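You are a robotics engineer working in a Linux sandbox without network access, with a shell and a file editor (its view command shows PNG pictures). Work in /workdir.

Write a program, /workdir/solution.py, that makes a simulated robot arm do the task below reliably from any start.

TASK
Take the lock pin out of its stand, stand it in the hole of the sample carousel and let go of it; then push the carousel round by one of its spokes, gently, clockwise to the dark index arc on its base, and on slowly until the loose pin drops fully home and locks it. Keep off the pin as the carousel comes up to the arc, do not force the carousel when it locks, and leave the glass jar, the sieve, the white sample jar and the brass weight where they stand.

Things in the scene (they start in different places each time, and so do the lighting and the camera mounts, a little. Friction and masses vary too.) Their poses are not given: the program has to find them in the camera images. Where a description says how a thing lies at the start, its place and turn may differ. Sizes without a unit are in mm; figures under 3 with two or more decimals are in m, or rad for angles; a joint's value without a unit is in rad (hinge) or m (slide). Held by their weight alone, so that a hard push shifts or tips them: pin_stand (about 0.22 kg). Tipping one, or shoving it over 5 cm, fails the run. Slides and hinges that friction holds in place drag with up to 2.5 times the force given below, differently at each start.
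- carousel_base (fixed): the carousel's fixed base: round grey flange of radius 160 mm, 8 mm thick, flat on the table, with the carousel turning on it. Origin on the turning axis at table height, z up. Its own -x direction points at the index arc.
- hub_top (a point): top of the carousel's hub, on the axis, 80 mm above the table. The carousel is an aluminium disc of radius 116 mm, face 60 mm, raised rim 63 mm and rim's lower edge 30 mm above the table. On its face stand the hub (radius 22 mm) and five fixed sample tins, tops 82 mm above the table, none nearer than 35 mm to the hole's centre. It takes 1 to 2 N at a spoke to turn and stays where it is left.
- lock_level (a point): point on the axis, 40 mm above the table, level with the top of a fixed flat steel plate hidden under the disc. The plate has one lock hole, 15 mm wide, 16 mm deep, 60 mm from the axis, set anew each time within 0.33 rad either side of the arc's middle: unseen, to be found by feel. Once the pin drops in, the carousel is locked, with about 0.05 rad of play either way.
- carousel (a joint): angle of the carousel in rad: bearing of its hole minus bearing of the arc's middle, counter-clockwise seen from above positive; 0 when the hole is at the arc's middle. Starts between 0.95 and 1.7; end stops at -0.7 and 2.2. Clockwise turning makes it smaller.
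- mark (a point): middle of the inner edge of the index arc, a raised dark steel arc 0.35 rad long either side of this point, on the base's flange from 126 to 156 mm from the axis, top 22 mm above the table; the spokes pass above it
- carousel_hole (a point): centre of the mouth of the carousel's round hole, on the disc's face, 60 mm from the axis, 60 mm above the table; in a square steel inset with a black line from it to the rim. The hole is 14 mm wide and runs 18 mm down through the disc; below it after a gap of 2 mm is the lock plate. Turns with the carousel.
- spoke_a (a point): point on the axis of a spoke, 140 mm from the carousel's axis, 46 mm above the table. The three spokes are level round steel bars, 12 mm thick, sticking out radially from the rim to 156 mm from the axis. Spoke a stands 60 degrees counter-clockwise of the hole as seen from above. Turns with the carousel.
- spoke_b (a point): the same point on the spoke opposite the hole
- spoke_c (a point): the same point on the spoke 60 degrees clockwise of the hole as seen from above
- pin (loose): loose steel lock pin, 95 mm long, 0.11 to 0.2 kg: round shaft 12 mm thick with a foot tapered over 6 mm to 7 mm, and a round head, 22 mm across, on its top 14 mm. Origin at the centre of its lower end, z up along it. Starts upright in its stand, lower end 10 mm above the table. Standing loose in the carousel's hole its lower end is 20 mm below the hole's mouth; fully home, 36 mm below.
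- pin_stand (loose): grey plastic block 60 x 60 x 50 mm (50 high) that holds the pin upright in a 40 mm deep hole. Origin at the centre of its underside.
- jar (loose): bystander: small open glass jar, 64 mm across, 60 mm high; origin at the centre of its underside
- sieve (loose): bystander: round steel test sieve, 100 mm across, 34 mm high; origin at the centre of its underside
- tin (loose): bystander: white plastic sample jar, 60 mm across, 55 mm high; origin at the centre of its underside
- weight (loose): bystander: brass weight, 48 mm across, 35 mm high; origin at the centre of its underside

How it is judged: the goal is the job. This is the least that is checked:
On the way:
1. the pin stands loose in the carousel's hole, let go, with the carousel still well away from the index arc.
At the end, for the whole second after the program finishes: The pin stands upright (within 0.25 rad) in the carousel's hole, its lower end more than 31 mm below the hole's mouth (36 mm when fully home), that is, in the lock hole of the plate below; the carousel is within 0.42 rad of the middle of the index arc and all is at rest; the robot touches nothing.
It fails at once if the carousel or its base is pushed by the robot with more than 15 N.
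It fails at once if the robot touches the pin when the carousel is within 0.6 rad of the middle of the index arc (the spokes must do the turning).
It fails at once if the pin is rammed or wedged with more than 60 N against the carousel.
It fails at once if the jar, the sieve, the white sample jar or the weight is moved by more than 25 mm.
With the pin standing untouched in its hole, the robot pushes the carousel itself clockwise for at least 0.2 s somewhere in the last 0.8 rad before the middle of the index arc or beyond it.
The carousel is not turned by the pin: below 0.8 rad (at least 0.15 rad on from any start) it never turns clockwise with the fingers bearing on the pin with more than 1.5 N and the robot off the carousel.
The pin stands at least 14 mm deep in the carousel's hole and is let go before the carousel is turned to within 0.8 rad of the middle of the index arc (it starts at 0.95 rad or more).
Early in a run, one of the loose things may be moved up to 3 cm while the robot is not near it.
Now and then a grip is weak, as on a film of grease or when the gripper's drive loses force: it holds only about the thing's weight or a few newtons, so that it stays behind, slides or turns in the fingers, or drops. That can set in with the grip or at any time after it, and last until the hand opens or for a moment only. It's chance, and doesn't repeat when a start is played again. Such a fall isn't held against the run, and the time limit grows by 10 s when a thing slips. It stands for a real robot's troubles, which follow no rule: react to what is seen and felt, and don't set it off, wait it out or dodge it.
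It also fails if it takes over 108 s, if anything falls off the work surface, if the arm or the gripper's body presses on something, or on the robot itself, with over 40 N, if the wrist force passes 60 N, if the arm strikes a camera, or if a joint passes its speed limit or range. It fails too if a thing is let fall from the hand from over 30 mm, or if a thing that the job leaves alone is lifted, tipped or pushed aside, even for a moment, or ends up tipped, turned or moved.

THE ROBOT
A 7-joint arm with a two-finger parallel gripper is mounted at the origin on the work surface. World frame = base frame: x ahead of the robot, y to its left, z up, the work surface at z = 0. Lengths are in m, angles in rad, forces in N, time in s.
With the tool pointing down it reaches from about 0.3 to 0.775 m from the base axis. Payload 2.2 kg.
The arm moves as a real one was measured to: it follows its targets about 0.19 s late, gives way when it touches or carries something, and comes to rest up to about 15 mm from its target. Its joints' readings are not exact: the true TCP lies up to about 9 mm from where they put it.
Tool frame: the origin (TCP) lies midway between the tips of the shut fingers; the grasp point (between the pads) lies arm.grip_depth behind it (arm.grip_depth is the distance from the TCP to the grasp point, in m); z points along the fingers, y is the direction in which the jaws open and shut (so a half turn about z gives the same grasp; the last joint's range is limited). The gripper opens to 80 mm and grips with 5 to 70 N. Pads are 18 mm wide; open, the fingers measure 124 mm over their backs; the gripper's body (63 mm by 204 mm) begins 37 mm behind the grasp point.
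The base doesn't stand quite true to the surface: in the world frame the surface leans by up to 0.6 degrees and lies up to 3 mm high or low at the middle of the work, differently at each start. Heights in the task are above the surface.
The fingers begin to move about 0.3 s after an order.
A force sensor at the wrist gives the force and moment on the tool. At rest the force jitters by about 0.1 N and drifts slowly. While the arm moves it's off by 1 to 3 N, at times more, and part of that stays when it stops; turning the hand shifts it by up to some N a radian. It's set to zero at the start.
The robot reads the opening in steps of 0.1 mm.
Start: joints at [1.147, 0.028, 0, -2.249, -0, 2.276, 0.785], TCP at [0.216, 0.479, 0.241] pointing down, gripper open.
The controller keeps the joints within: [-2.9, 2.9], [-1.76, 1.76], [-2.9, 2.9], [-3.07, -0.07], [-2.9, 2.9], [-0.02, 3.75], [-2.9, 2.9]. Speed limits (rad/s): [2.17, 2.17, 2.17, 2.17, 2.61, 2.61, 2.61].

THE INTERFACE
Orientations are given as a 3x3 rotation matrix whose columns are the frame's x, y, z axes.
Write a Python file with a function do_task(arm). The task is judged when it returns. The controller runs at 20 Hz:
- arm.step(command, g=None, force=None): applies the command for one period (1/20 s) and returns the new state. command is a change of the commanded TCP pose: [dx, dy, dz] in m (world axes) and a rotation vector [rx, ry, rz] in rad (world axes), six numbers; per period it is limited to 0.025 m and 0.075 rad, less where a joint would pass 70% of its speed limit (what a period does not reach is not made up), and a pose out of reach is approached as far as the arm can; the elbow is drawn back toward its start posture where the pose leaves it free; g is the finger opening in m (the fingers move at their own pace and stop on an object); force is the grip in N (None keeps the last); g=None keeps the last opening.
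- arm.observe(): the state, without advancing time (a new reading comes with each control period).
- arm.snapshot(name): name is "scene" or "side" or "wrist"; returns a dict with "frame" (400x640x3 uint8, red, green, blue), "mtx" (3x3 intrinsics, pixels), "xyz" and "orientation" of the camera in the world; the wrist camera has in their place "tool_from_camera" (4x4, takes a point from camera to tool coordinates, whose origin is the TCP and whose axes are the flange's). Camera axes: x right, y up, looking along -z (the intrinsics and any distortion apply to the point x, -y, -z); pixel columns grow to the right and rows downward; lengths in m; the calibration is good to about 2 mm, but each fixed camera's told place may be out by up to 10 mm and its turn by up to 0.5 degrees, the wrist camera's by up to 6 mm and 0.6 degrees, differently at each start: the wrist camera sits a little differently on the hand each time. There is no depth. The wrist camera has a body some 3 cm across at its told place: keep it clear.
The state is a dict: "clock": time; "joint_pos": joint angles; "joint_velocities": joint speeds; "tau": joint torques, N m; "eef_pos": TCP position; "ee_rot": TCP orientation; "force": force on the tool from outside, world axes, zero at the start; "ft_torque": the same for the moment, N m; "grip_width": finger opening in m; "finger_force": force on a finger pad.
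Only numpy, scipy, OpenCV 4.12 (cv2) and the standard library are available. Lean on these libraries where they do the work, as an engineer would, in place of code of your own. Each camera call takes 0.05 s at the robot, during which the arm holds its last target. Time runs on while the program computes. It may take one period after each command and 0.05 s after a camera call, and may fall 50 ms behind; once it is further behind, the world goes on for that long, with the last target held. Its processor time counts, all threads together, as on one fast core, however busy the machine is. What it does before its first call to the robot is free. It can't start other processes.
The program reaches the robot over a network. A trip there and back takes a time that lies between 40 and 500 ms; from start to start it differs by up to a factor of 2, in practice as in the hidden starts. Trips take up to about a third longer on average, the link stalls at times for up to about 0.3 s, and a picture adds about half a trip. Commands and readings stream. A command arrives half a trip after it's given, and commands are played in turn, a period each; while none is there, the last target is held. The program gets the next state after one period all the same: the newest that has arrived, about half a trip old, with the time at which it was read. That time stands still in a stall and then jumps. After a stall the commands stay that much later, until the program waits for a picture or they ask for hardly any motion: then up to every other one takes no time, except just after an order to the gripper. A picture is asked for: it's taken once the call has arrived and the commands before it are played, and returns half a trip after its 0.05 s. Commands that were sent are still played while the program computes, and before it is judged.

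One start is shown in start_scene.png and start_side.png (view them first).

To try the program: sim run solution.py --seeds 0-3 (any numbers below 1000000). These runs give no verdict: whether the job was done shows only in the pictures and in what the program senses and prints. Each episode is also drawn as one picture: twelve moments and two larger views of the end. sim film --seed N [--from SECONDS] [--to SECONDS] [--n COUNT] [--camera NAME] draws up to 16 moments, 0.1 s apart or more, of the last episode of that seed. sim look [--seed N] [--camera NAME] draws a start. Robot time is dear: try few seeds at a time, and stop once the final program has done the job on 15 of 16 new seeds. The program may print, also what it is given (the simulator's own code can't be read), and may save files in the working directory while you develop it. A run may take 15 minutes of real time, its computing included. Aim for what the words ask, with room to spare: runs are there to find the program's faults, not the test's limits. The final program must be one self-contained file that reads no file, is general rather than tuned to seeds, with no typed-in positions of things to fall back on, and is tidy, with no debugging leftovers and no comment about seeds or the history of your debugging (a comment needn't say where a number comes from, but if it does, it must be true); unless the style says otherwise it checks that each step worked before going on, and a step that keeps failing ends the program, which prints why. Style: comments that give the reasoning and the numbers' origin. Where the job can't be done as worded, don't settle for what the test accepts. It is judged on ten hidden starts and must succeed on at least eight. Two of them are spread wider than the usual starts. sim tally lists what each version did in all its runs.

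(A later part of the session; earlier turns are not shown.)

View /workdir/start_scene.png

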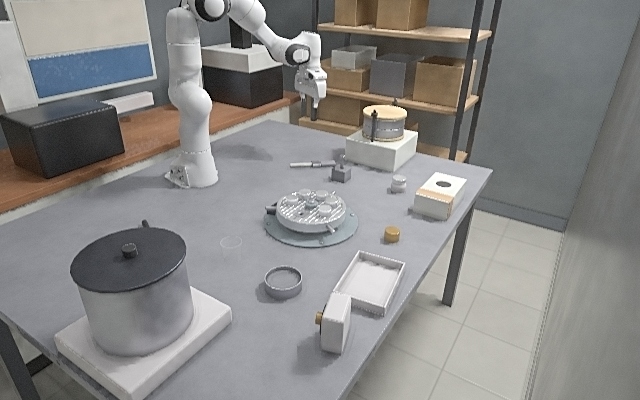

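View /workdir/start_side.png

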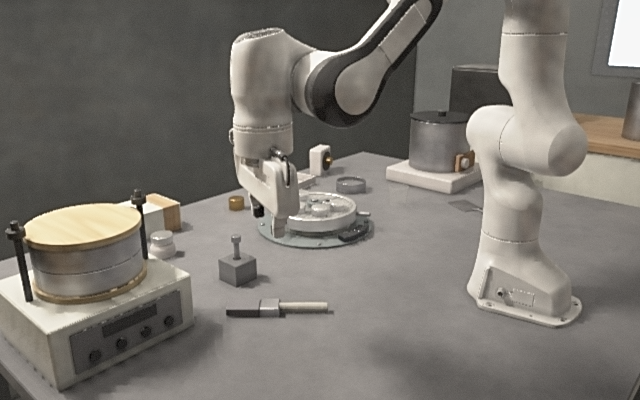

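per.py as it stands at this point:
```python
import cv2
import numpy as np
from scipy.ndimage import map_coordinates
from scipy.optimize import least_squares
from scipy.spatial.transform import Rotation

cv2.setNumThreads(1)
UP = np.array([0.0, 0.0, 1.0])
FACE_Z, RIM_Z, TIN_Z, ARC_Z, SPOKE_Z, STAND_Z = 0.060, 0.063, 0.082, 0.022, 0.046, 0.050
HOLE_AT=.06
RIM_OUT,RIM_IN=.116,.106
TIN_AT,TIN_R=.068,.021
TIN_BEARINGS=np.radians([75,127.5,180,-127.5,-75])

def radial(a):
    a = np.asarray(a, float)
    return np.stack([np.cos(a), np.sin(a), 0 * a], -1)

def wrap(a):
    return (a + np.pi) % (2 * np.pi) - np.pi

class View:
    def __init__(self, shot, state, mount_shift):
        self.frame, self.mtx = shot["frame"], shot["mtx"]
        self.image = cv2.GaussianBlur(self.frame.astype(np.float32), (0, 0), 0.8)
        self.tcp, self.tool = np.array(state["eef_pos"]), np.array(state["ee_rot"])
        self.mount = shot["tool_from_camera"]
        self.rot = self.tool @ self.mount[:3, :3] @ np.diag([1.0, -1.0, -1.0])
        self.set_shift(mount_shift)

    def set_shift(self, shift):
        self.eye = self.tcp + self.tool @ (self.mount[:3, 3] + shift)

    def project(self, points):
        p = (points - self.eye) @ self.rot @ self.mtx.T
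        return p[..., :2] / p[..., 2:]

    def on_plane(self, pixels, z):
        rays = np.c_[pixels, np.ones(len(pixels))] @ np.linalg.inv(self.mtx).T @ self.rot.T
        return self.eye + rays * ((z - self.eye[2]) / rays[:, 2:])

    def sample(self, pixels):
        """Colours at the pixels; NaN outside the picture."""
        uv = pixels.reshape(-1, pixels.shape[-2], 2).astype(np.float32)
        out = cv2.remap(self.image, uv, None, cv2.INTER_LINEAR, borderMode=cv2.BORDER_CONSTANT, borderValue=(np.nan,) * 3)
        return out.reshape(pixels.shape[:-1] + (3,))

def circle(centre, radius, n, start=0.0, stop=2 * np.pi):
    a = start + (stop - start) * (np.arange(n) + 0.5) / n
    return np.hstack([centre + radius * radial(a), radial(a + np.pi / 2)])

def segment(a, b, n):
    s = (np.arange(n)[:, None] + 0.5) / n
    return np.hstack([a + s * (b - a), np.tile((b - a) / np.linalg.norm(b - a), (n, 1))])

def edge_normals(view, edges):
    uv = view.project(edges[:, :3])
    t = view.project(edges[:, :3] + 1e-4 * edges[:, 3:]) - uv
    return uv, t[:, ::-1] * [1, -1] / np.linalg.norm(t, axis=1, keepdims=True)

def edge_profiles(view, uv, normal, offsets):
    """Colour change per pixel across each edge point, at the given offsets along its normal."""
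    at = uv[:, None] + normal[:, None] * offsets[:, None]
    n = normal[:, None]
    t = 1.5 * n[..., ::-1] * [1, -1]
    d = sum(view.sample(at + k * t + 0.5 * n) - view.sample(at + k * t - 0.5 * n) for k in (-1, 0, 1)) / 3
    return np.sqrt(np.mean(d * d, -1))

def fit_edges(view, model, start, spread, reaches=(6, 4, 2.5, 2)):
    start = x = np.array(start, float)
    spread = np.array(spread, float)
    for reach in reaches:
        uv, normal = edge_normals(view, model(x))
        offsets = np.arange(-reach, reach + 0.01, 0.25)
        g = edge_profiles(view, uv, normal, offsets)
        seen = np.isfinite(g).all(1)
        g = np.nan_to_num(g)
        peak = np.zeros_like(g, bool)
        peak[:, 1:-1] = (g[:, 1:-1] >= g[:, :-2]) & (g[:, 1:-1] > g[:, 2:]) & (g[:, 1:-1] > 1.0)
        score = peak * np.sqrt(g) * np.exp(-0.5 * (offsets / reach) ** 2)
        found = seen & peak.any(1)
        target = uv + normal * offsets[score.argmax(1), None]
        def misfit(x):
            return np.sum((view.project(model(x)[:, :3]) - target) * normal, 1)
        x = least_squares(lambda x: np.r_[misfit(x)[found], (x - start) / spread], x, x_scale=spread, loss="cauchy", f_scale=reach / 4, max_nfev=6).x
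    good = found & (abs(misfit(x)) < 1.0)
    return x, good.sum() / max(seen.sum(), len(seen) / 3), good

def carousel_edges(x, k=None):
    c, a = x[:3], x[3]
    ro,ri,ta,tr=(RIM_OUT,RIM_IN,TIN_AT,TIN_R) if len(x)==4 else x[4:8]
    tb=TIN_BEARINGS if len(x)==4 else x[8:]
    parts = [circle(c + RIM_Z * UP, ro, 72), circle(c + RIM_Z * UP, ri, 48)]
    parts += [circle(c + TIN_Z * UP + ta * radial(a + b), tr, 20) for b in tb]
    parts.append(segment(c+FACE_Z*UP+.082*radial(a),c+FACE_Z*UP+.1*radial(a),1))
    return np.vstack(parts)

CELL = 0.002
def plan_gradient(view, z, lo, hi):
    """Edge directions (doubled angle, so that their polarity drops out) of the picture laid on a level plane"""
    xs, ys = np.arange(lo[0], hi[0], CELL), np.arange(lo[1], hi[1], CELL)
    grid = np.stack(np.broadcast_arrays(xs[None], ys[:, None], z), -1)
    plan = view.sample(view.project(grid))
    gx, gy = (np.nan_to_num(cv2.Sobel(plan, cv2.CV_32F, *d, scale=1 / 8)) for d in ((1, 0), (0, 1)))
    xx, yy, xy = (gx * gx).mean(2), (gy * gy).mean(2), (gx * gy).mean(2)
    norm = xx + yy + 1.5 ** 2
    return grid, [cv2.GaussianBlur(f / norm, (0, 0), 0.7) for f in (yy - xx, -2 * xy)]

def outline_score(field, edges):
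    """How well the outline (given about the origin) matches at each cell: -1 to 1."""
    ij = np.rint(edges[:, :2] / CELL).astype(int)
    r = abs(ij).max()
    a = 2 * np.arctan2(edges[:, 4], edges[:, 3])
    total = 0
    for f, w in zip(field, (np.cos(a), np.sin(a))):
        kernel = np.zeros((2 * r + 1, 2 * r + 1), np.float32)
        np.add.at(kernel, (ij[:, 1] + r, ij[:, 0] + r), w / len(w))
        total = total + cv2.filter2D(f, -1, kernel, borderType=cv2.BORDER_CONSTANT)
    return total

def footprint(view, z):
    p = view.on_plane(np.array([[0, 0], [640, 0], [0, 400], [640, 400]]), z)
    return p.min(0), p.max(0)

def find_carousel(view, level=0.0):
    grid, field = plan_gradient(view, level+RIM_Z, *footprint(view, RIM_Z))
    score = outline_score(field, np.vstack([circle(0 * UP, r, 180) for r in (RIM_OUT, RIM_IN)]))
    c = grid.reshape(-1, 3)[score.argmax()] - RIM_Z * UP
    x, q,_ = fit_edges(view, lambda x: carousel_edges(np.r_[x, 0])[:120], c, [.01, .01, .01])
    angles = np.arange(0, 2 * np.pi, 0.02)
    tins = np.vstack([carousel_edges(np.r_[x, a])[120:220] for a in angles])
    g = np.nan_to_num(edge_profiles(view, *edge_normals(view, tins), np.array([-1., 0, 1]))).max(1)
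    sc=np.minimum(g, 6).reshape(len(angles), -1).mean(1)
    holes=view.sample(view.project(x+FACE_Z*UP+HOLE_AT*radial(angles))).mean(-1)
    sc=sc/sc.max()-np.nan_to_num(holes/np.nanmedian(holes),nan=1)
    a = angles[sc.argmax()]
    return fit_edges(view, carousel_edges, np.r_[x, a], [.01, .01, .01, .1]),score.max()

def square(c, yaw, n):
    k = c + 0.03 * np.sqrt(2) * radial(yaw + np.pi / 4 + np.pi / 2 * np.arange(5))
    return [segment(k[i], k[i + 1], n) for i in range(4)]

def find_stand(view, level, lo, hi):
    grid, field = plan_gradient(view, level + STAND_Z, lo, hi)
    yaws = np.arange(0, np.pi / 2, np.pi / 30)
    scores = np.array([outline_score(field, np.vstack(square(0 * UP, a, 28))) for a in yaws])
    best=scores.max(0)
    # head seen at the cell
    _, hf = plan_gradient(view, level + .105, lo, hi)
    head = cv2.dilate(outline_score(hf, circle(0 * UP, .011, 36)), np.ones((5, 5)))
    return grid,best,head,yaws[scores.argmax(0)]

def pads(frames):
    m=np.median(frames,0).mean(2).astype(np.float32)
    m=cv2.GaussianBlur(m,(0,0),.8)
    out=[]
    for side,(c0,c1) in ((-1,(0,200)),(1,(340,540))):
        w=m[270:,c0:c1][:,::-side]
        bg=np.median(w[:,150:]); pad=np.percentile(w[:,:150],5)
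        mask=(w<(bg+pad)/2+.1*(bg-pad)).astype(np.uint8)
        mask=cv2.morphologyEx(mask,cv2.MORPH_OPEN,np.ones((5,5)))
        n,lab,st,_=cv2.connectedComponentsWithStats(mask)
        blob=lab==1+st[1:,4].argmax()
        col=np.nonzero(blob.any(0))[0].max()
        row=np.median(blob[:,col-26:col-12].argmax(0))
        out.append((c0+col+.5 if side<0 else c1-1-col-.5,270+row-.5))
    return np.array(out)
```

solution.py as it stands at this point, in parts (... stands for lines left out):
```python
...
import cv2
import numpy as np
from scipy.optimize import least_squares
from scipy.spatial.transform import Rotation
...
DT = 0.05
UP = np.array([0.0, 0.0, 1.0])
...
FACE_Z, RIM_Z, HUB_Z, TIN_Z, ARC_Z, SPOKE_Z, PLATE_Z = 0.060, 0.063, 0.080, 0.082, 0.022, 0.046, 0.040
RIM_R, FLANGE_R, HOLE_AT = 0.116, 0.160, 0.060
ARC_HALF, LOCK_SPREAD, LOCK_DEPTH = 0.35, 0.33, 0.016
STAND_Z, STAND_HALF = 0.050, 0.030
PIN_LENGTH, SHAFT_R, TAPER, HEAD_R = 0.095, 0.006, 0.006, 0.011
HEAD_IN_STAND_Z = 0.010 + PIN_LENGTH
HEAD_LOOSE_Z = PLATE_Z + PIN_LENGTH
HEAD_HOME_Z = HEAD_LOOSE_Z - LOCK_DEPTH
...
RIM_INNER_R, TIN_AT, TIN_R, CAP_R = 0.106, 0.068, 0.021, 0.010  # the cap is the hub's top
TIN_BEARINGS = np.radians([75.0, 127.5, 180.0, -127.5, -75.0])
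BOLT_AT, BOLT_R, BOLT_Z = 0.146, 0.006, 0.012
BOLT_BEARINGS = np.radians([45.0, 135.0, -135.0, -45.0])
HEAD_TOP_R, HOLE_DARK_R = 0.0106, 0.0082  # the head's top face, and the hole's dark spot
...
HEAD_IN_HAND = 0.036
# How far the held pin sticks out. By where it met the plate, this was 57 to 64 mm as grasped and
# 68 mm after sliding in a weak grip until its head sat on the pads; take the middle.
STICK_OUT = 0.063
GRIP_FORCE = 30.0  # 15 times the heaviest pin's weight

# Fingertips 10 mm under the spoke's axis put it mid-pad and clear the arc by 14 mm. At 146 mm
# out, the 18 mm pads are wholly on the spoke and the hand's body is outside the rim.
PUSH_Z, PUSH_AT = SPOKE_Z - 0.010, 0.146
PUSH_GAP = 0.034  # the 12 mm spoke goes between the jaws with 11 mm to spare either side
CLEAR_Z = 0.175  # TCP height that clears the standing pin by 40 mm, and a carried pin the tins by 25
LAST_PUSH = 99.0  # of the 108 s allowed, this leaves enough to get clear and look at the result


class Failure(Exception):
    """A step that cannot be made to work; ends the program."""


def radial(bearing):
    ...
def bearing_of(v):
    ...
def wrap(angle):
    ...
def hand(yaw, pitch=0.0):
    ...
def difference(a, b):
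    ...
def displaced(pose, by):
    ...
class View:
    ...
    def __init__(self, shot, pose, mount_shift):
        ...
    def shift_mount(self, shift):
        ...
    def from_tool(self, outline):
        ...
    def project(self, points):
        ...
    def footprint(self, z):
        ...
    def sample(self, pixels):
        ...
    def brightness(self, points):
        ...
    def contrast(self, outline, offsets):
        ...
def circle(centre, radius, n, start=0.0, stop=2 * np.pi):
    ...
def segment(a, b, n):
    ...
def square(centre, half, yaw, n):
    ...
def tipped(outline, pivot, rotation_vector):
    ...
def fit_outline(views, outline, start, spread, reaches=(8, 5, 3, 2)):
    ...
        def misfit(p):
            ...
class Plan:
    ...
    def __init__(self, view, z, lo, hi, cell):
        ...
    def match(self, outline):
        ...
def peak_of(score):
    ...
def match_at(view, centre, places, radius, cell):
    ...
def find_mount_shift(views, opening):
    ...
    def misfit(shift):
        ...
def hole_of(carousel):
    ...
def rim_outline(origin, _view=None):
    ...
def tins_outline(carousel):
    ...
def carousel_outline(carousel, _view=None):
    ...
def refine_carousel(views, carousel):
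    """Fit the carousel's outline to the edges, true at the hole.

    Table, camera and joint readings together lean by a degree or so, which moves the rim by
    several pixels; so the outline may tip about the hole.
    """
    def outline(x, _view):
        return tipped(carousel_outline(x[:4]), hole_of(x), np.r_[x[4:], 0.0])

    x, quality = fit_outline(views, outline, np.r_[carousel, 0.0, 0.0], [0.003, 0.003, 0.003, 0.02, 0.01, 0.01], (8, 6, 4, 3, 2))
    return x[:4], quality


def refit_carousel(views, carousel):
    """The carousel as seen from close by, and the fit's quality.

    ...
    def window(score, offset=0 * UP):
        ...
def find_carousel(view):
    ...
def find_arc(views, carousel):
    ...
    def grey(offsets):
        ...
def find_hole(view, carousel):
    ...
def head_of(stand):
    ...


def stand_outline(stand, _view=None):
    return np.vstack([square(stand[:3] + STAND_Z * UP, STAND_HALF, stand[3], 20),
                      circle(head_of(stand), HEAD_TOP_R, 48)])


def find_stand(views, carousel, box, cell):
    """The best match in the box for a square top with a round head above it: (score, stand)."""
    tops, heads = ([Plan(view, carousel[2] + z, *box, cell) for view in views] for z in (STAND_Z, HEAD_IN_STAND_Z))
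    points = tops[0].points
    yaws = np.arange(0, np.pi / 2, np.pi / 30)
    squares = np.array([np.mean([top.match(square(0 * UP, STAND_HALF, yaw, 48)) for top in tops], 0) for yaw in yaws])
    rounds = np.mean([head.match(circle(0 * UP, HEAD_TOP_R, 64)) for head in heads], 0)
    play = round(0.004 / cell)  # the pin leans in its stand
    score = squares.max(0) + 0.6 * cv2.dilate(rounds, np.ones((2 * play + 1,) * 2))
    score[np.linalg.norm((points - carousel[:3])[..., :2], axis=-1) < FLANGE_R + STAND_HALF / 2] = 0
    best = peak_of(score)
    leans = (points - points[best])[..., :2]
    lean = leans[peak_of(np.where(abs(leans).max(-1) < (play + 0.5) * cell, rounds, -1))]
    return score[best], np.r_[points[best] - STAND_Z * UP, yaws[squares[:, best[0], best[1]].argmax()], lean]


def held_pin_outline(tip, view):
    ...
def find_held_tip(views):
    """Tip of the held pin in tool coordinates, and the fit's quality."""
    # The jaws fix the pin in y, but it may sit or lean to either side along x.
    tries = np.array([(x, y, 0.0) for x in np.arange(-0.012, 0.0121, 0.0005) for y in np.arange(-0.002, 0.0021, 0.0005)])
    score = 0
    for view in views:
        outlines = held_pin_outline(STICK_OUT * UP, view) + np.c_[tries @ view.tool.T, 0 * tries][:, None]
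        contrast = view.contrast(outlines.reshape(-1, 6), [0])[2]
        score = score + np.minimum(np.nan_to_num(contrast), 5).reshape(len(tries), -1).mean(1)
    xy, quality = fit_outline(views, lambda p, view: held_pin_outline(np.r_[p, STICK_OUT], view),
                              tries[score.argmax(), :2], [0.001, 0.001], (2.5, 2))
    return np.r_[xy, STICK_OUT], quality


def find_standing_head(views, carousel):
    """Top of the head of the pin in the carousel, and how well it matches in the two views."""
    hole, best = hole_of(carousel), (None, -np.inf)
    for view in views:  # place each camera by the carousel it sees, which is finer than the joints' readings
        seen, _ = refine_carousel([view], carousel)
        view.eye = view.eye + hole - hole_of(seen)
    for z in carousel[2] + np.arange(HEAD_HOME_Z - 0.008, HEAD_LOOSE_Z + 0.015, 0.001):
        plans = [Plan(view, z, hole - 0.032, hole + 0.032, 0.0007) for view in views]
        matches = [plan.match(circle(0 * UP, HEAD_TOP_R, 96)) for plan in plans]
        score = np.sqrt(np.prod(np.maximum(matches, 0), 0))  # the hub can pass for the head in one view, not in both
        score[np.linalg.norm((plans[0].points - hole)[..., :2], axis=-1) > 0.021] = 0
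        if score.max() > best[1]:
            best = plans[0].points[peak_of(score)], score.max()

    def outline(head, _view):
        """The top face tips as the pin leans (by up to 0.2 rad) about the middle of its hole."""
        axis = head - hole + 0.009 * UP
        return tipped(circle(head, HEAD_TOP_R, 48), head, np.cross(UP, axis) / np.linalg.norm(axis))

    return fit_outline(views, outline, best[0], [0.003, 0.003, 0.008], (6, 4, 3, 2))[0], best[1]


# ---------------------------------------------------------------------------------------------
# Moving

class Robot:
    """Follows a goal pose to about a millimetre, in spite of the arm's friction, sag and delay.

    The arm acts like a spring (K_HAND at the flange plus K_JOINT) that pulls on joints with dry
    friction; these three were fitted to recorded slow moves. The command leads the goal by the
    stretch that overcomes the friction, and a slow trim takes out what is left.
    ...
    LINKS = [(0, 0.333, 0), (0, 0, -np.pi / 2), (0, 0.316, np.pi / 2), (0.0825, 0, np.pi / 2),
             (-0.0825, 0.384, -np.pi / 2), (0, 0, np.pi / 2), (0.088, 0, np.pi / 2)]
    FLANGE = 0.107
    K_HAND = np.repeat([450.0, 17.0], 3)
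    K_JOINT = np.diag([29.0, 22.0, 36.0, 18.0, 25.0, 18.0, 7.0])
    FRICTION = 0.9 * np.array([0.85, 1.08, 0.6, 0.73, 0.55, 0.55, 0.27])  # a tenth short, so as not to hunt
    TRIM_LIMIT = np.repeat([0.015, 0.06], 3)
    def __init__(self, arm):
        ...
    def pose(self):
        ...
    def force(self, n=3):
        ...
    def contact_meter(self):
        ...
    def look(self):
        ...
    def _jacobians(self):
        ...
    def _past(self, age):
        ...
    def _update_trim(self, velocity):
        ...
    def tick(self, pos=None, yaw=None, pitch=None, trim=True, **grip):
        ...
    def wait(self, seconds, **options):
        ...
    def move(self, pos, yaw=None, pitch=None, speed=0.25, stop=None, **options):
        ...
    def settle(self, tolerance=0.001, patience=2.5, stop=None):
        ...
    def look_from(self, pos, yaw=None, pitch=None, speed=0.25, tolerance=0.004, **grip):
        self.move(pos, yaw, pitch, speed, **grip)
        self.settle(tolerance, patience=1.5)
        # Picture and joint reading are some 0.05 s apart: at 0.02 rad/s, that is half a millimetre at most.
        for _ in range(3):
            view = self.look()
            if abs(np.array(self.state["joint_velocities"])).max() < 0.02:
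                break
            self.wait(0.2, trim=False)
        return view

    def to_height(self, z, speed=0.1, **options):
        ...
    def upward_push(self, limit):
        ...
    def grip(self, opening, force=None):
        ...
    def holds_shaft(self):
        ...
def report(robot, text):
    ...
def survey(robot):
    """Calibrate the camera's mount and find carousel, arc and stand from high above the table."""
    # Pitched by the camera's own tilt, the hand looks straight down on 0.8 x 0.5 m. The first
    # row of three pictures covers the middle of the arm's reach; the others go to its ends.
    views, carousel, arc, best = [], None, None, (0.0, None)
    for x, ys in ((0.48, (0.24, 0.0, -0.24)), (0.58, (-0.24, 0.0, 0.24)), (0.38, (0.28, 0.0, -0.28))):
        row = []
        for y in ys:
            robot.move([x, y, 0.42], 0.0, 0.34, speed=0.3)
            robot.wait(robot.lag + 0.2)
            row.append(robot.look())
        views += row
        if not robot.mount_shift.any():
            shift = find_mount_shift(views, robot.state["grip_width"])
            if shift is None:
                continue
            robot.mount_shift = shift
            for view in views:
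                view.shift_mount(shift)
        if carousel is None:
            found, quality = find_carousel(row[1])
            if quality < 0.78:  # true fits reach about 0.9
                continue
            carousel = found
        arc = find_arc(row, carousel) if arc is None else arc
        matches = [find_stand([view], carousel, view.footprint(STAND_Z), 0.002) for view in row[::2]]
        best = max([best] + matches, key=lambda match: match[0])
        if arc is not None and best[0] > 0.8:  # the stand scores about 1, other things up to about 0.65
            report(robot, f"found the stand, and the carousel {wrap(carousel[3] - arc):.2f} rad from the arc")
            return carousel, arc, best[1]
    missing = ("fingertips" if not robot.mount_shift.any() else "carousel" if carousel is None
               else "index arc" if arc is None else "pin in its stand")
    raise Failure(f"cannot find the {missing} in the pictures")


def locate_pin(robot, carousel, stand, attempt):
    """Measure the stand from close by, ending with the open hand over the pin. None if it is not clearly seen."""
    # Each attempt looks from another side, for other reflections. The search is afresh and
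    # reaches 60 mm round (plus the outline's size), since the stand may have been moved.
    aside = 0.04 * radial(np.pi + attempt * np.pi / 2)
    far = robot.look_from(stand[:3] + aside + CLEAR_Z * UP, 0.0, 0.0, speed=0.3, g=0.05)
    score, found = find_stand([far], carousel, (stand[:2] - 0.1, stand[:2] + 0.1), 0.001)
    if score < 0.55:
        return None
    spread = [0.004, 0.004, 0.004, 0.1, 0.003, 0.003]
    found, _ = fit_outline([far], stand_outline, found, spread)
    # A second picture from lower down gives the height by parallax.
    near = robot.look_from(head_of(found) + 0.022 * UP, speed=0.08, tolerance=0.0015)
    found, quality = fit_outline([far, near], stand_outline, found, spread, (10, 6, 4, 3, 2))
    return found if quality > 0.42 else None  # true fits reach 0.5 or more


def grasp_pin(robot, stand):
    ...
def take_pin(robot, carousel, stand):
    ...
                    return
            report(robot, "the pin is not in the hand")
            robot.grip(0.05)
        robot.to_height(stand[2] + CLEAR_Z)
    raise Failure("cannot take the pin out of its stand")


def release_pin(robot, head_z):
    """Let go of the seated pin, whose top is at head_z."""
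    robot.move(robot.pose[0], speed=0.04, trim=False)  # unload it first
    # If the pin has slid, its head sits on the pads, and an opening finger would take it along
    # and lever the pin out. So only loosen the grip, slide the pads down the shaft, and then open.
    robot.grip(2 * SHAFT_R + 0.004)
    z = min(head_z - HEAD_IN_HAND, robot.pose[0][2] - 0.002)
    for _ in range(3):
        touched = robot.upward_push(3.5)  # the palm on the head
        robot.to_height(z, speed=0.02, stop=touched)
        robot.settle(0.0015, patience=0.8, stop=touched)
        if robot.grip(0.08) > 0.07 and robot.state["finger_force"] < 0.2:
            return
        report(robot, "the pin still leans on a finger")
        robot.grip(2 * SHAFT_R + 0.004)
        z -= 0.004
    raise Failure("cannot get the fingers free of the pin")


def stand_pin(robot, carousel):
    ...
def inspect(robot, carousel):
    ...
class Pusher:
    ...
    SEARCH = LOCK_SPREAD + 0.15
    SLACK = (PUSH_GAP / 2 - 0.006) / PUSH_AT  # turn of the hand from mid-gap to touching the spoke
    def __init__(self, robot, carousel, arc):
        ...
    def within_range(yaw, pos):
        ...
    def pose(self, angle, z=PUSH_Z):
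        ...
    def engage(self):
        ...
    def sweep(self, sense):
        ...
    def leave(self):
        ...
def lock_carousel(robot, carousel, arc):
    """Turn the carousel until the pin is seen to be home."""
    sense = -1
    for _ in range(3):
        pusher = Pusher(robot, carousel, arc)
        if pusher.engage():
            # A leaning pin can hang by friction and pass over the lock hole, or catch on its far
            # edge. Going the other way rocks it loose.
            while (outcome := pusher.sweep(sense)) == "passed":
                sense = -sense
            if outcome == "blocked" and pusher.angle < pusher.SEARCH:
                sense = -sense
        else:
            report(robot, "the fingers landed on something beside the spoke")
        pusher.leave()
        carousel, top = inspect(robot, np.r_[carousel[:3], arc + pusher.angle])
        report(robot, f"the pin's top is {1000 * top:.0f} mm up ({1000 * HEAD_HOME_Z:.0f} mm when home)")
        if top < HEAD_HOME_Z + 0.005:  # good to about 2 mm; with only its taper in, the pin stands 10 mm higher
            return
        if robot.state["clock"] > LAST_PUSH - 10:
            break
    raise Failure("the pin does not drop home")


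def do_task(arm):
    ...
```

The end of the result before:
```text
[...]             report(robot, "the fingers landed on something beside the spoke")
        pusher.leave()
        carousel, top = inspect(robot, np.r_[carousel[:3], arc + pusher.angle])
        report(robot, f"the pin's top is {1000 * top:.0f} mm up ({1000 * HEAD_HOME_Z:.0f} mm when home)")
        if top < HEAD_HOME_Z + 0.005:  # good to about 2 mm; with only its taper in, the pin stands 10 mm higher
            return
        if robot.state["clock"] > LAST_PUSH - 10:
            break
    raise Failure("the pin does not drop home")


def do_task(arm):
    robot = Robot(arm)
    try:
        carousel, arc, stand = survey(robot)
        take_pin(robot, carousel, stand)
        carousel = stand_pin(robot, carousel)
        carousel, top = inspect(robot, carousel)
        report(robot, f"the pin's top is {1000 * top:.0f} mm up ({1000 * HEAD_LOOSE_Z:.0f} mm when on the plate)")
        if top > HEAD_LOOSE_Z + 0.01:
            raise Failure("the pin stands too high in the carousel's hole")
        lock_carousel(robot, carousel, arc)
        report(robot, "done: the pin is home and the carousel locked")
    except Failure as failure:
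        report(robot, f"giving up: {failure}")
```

```bash
cd /workdir; python3 - <<'E'
s=open('solution.py').read()
def rep(a,b):
    global s
    assert s.count(a)==1,(a,s.count(a)); s=s.replace(a,b)
rep("LAST_PUSH = 99.0  # of the 108 s allowed, this leaves enough to get clear and look at the result\n",
"""# Latest times for the last steps, of the 108 s allowed: getting clear of the spoke takes 3 s,
# a look at the pin 6 s (12 s if repeated), and getting back onto the spoke 7 s.
LAST_PUSH, LAST_LOOK, LAST_ENGAGE = 103.0, 95.0, 92.0
""")
rep("""        pusher.leave()
""","""        pusher.leave()
        if robot.state["clock"] > LAST_LOOK:
            raise Failure("no time is left to check whether the pin is home")
""")
rep("> LAST_PUSH - 10:","> LAST_ENGAGE:")
rep("the hand's body is outside the rim.","the hand's body is clear of the tins.")
rep("that is half a millimetre at most.","that is about half a millimetre.")
rep("""friction; these three were fitted to recorded slow moves. The command leads the goal by the
    stretch that overcomes the friction, and a slow trim takes out what is left.""",
"""friction; all three were estimated from the joint torques of slow moves. The command leads the
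    goal by the stretch that overcomes the friction, and a slow trim takes out what is left.""")
rep("def find_stand(views,","def find_stand(view,")
rep("""    tops, heads = ([Plan(view, carousel[2] + z, *box, cell) for view in views] for z in (STAND_Z, HEAD_IN_STAND_Z))
    points = tops[0].points
""","""    top, head = (Plan(view, carousel[2] + z, *box, cell) for z in (STAND_Z, HEAD_IN_STAND_Z))
    points = top.points
""")
rep("np.array([np.mean([top.match(square(0 * UP, STAND_HALF, yaw, 48)) for top in tops], 0) for yaw in yaws])","np.array([top.match(square(0 * UP, STAND_HALF, yaw, 48)) for yaw in yaws])")
rep("np.mean([head.match(circle(0 * UP, HEAD_TOP_R, 64)) for head in heads], 0)","head.match(circle(0 * UP, HEAD_TOP_R, 64))")
rep("find_stand([view],","find_stand(view,");rep("find_stand([far],","find_stand(far,")
rep("""    x, quality = fit_outline(views, outline, np.r_[carousel, 0.0, 0.0], [0.003, 0.003, 0.003, 0.02, 0.01, 0.01], (8, 6, 4, 3, 2))
""","""    spread = [0.003, 0.003, 0.003, 0.02, 0.01, 0.01]
    x, quality = fit_outline(views, outline, np.r_[carousel, 0.0, 0.0], spread, (8, 6, 4, 3, 2))
""")
rep("""    tries = np.array([(x, y, 0.0) for x in np.arange(-0.012, 0.0121, 0.0005) for y in np.arange(-0.002, 0.0021, 0.0005)])
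""","""    tries = 0.0005 * np.array([(x, y, 0) for x in range(-24, 25) for y in range(-4, 5)])
""")
rep("""            while (outcome := pusher.sweep(sense))""","""            while (outcome := pusher.sweep(sense))""")
rep("def release_pin(robot, head_z):","def release_pin(robot, head_z):")
rep("[0.004, 0.004, 0.004, 0.1, 0.003, 0.003]","[0.004, 0.004, 0.004, 0.1, 0.003, 0.003]")
open('solution.py','w').write(s)
E
awk 'length>120{print FILENAME":"FNR}' solution.py; md5sum solution.py; sim run solution.py --seeds 100-107
```

```text
solution.py:601
1dd012b4df3ded23f52c66ff9c28fd02  solution.py
seed 100: ran (73.01 s, 2.34 s of it while the program computed)
  peaks (forces smoothed over 0.04 s; joint_speed as a share of its limit): {'wrist_N': 6.42, 'joint_speed': 0.42}
  printed:
      9.1 s  found the stand, and the carousel 1.46 rad from the arc
     21.5 s  the pin is out of its stand
     38.1 s  let go of the pin, about 22 mm down the hole
     44.1 s  the pin's top is 138 mm up (135 mm when on the plate)
     64.6 s  push blocked at 0.20 rad with 4.6 N
     70.8 s  the pin's top is 120 mm up (119 mm when home)
     70.8 s  done: the pin is home and the carousel locked
seed 101: ran (77.02 s, 2.27 s of it while the program computed)
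  peaks (forces smoothed over 0.04 s; joint_speed as a share of its limit): {'wrist_N': 5.68, 'joint_speed': 0.43}
  printed:
      8.2 s  found the stand, and the carousel 1.68 rad from the arc
     21.2 s  the pin is out of its stand
     38.0 s  let go of the pin, about 21 mm down the hole
     43.7 s  the pin's top is 136 mm up (135 mm when on the plate)
     68.4 s  push blocked at -0.18 rad with 4.3 N
     74.9 s  the pin's top is 119 mm up (119 mm when home)
     74.9 s  done: the pin is home and the carousel locked
seed 102: ran (76.82 s, 2.64 s of it while the program computed)
  peaks (forces smoothed over 0.04 s; joint_speed as a share of its limit): {'wrist_N': 6.62, 'joint_speed': 0.4}
  printed:
      8.8 s  found the stand, and the carousel 1.69 rad from the arc
     21.9 s  the pin is out of its stand
     37.4 s  let go of the pin, about 20 mm down the hole
     43.5 s  the pin's top is 136 mm up (135 mm when on the plate)
     67.8 s  push blocked at -0.04 rad with 5.4 N
     74.6 s  the pin's top is 119 mm up (119 mm when home)
     74.6 s  done: the pin is home and the carousel locked
seed 103: ran (72.42 s, 2.52 s of it while the program computed)
  peaks (forces smoothed over 0.04 s; joint_speed as a share of its limit): {'wrist_N': 5.31, 'joint_speed': 0.39}
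  printed:
      8.5 s  found the stand, and the carousel 1.49 rad from the arc
     21.2 s  the pin is out of its stand
     36.8 s  let go of the pin, about 23 mm down the hole
     42.6 s  the pin's top is 138 mm up (135 mm when on the plate)
     63.2 s  push blocked at 0.07 rad with 3.8 N
     70.1 s  the pin's top is 120 mm up (119 mm when home)
     70.1 s  done: the pin is home and the carousel locked
seed 104: ran (76.4 s, 2.26 s of it while the program computed)
  peaks (forces smoothed over 0.04 s; joint_speed as a share of its limit): {'wrist_N': 6.03, 'joint_speed': 0.29}
  printed:
      8.3 s  found the stand, and the carousel 1.44 rad from the arc
     21.9 s  the pin is out of its stand
     37.7 s  let go of the pin, about 20 mm down the hole
     43.5 s  the pin's top is 136 mm up (135 mm when on the plate)
     67.0 s  push blocked at -0.12 rad with 4.8 N
     74.3 s  the pin's top is 119 mm up (119 mm when home)
     74.3 s  done: the pin is home and the carousel locked
seed 105: ran (75.76 s, 1.99 s of it while the program computed)
  peaks (forces smoothed over 0.04 s; joint_speed as a share of its limit): {'wrist_N': 6.82, 'joint_speed': 0.38}
  printed:
      8.1 s  found the stand, and the carousel 1.44 rad from the arc
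     21.9 s  the pin is out of its stand
     38.8 s  let go of the pin, about 19 mm down the hole
     44.6 s  the pin's top is 136 mm up (135 mm when on the plate)
     66.8 s  push blocked at -0.03 rad with 5.3 N
     73.7 s  the pin's top is 118 mm up (119 mm when home)
     73.7 s  done: the pin is home and the carousel locked
seed 106: ran (73.53 s, 2.41 s of it while the program computed)
  peaks (forces smoothed over 0.04 s; joint_speed as a share of its limit): {'wrist_N': 6.62, 'joint_speed': 0.26}
  printed:
      8.3 s  found the stand, and the carousel 1.19 rad from the arc
     20.7 s  the pin is out of its stand
     35.4 s  let go of the pin, about 22 mm down the hole
     41.0 s  the pin's top is 136 mm up (135 mm when on the plate)
     64.7 s  push blocked at -0.27 rad with 4.8 N
     71.4 s  the pin's top is 118 mm up (119 mm when home)
     71.4 s  done: the pin is home and the carousel locked
seed 107: ran (69.75 s, 2.69 s of it while the program computed)
  peaks (forces smoothed over 0.04 s; joint_speed as a share of its limit): {'wrist_N': 6.49, 'joint_speed': 0.34}
  printed:
      8.3 s  found the stand, and the carousel 1.08 rad from the arc
     23.2 s  the pin is out of its stand
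     38.4 s  let go of the pin, about 21 mm down the hole
     44.0 s  the pin's top is 136 mm up (135 mm when on the plate)
     60.1 s  push blocked at 0.24 rad with 4.3 N
     67.4 s  the pin's top is 119 mm up (119 mm when home)
     67.4 s  done: the pin is home and the carousel locked
seed 100 drawn, picture: /workdir/pics/film_56_100.png
seed 101 drawn, picture: /workdir/pics/film_56_101.png
seed 102 drawn, picture: /workdir/pics/film_56_102.png
seed 103 drawn, picture: /workdir/pics/film_56_103.png
seed 104 drawn, picture: /workdir/pics/film_56_104.png
seed 105 drawn, picture: /workdir/pics/film_56_105.png
seed 106 drawn, picture: /workdir/pics/film_56_106.png
seed 107 drawn, picture: /workdir/pics/film_56_107.png
8 run
```

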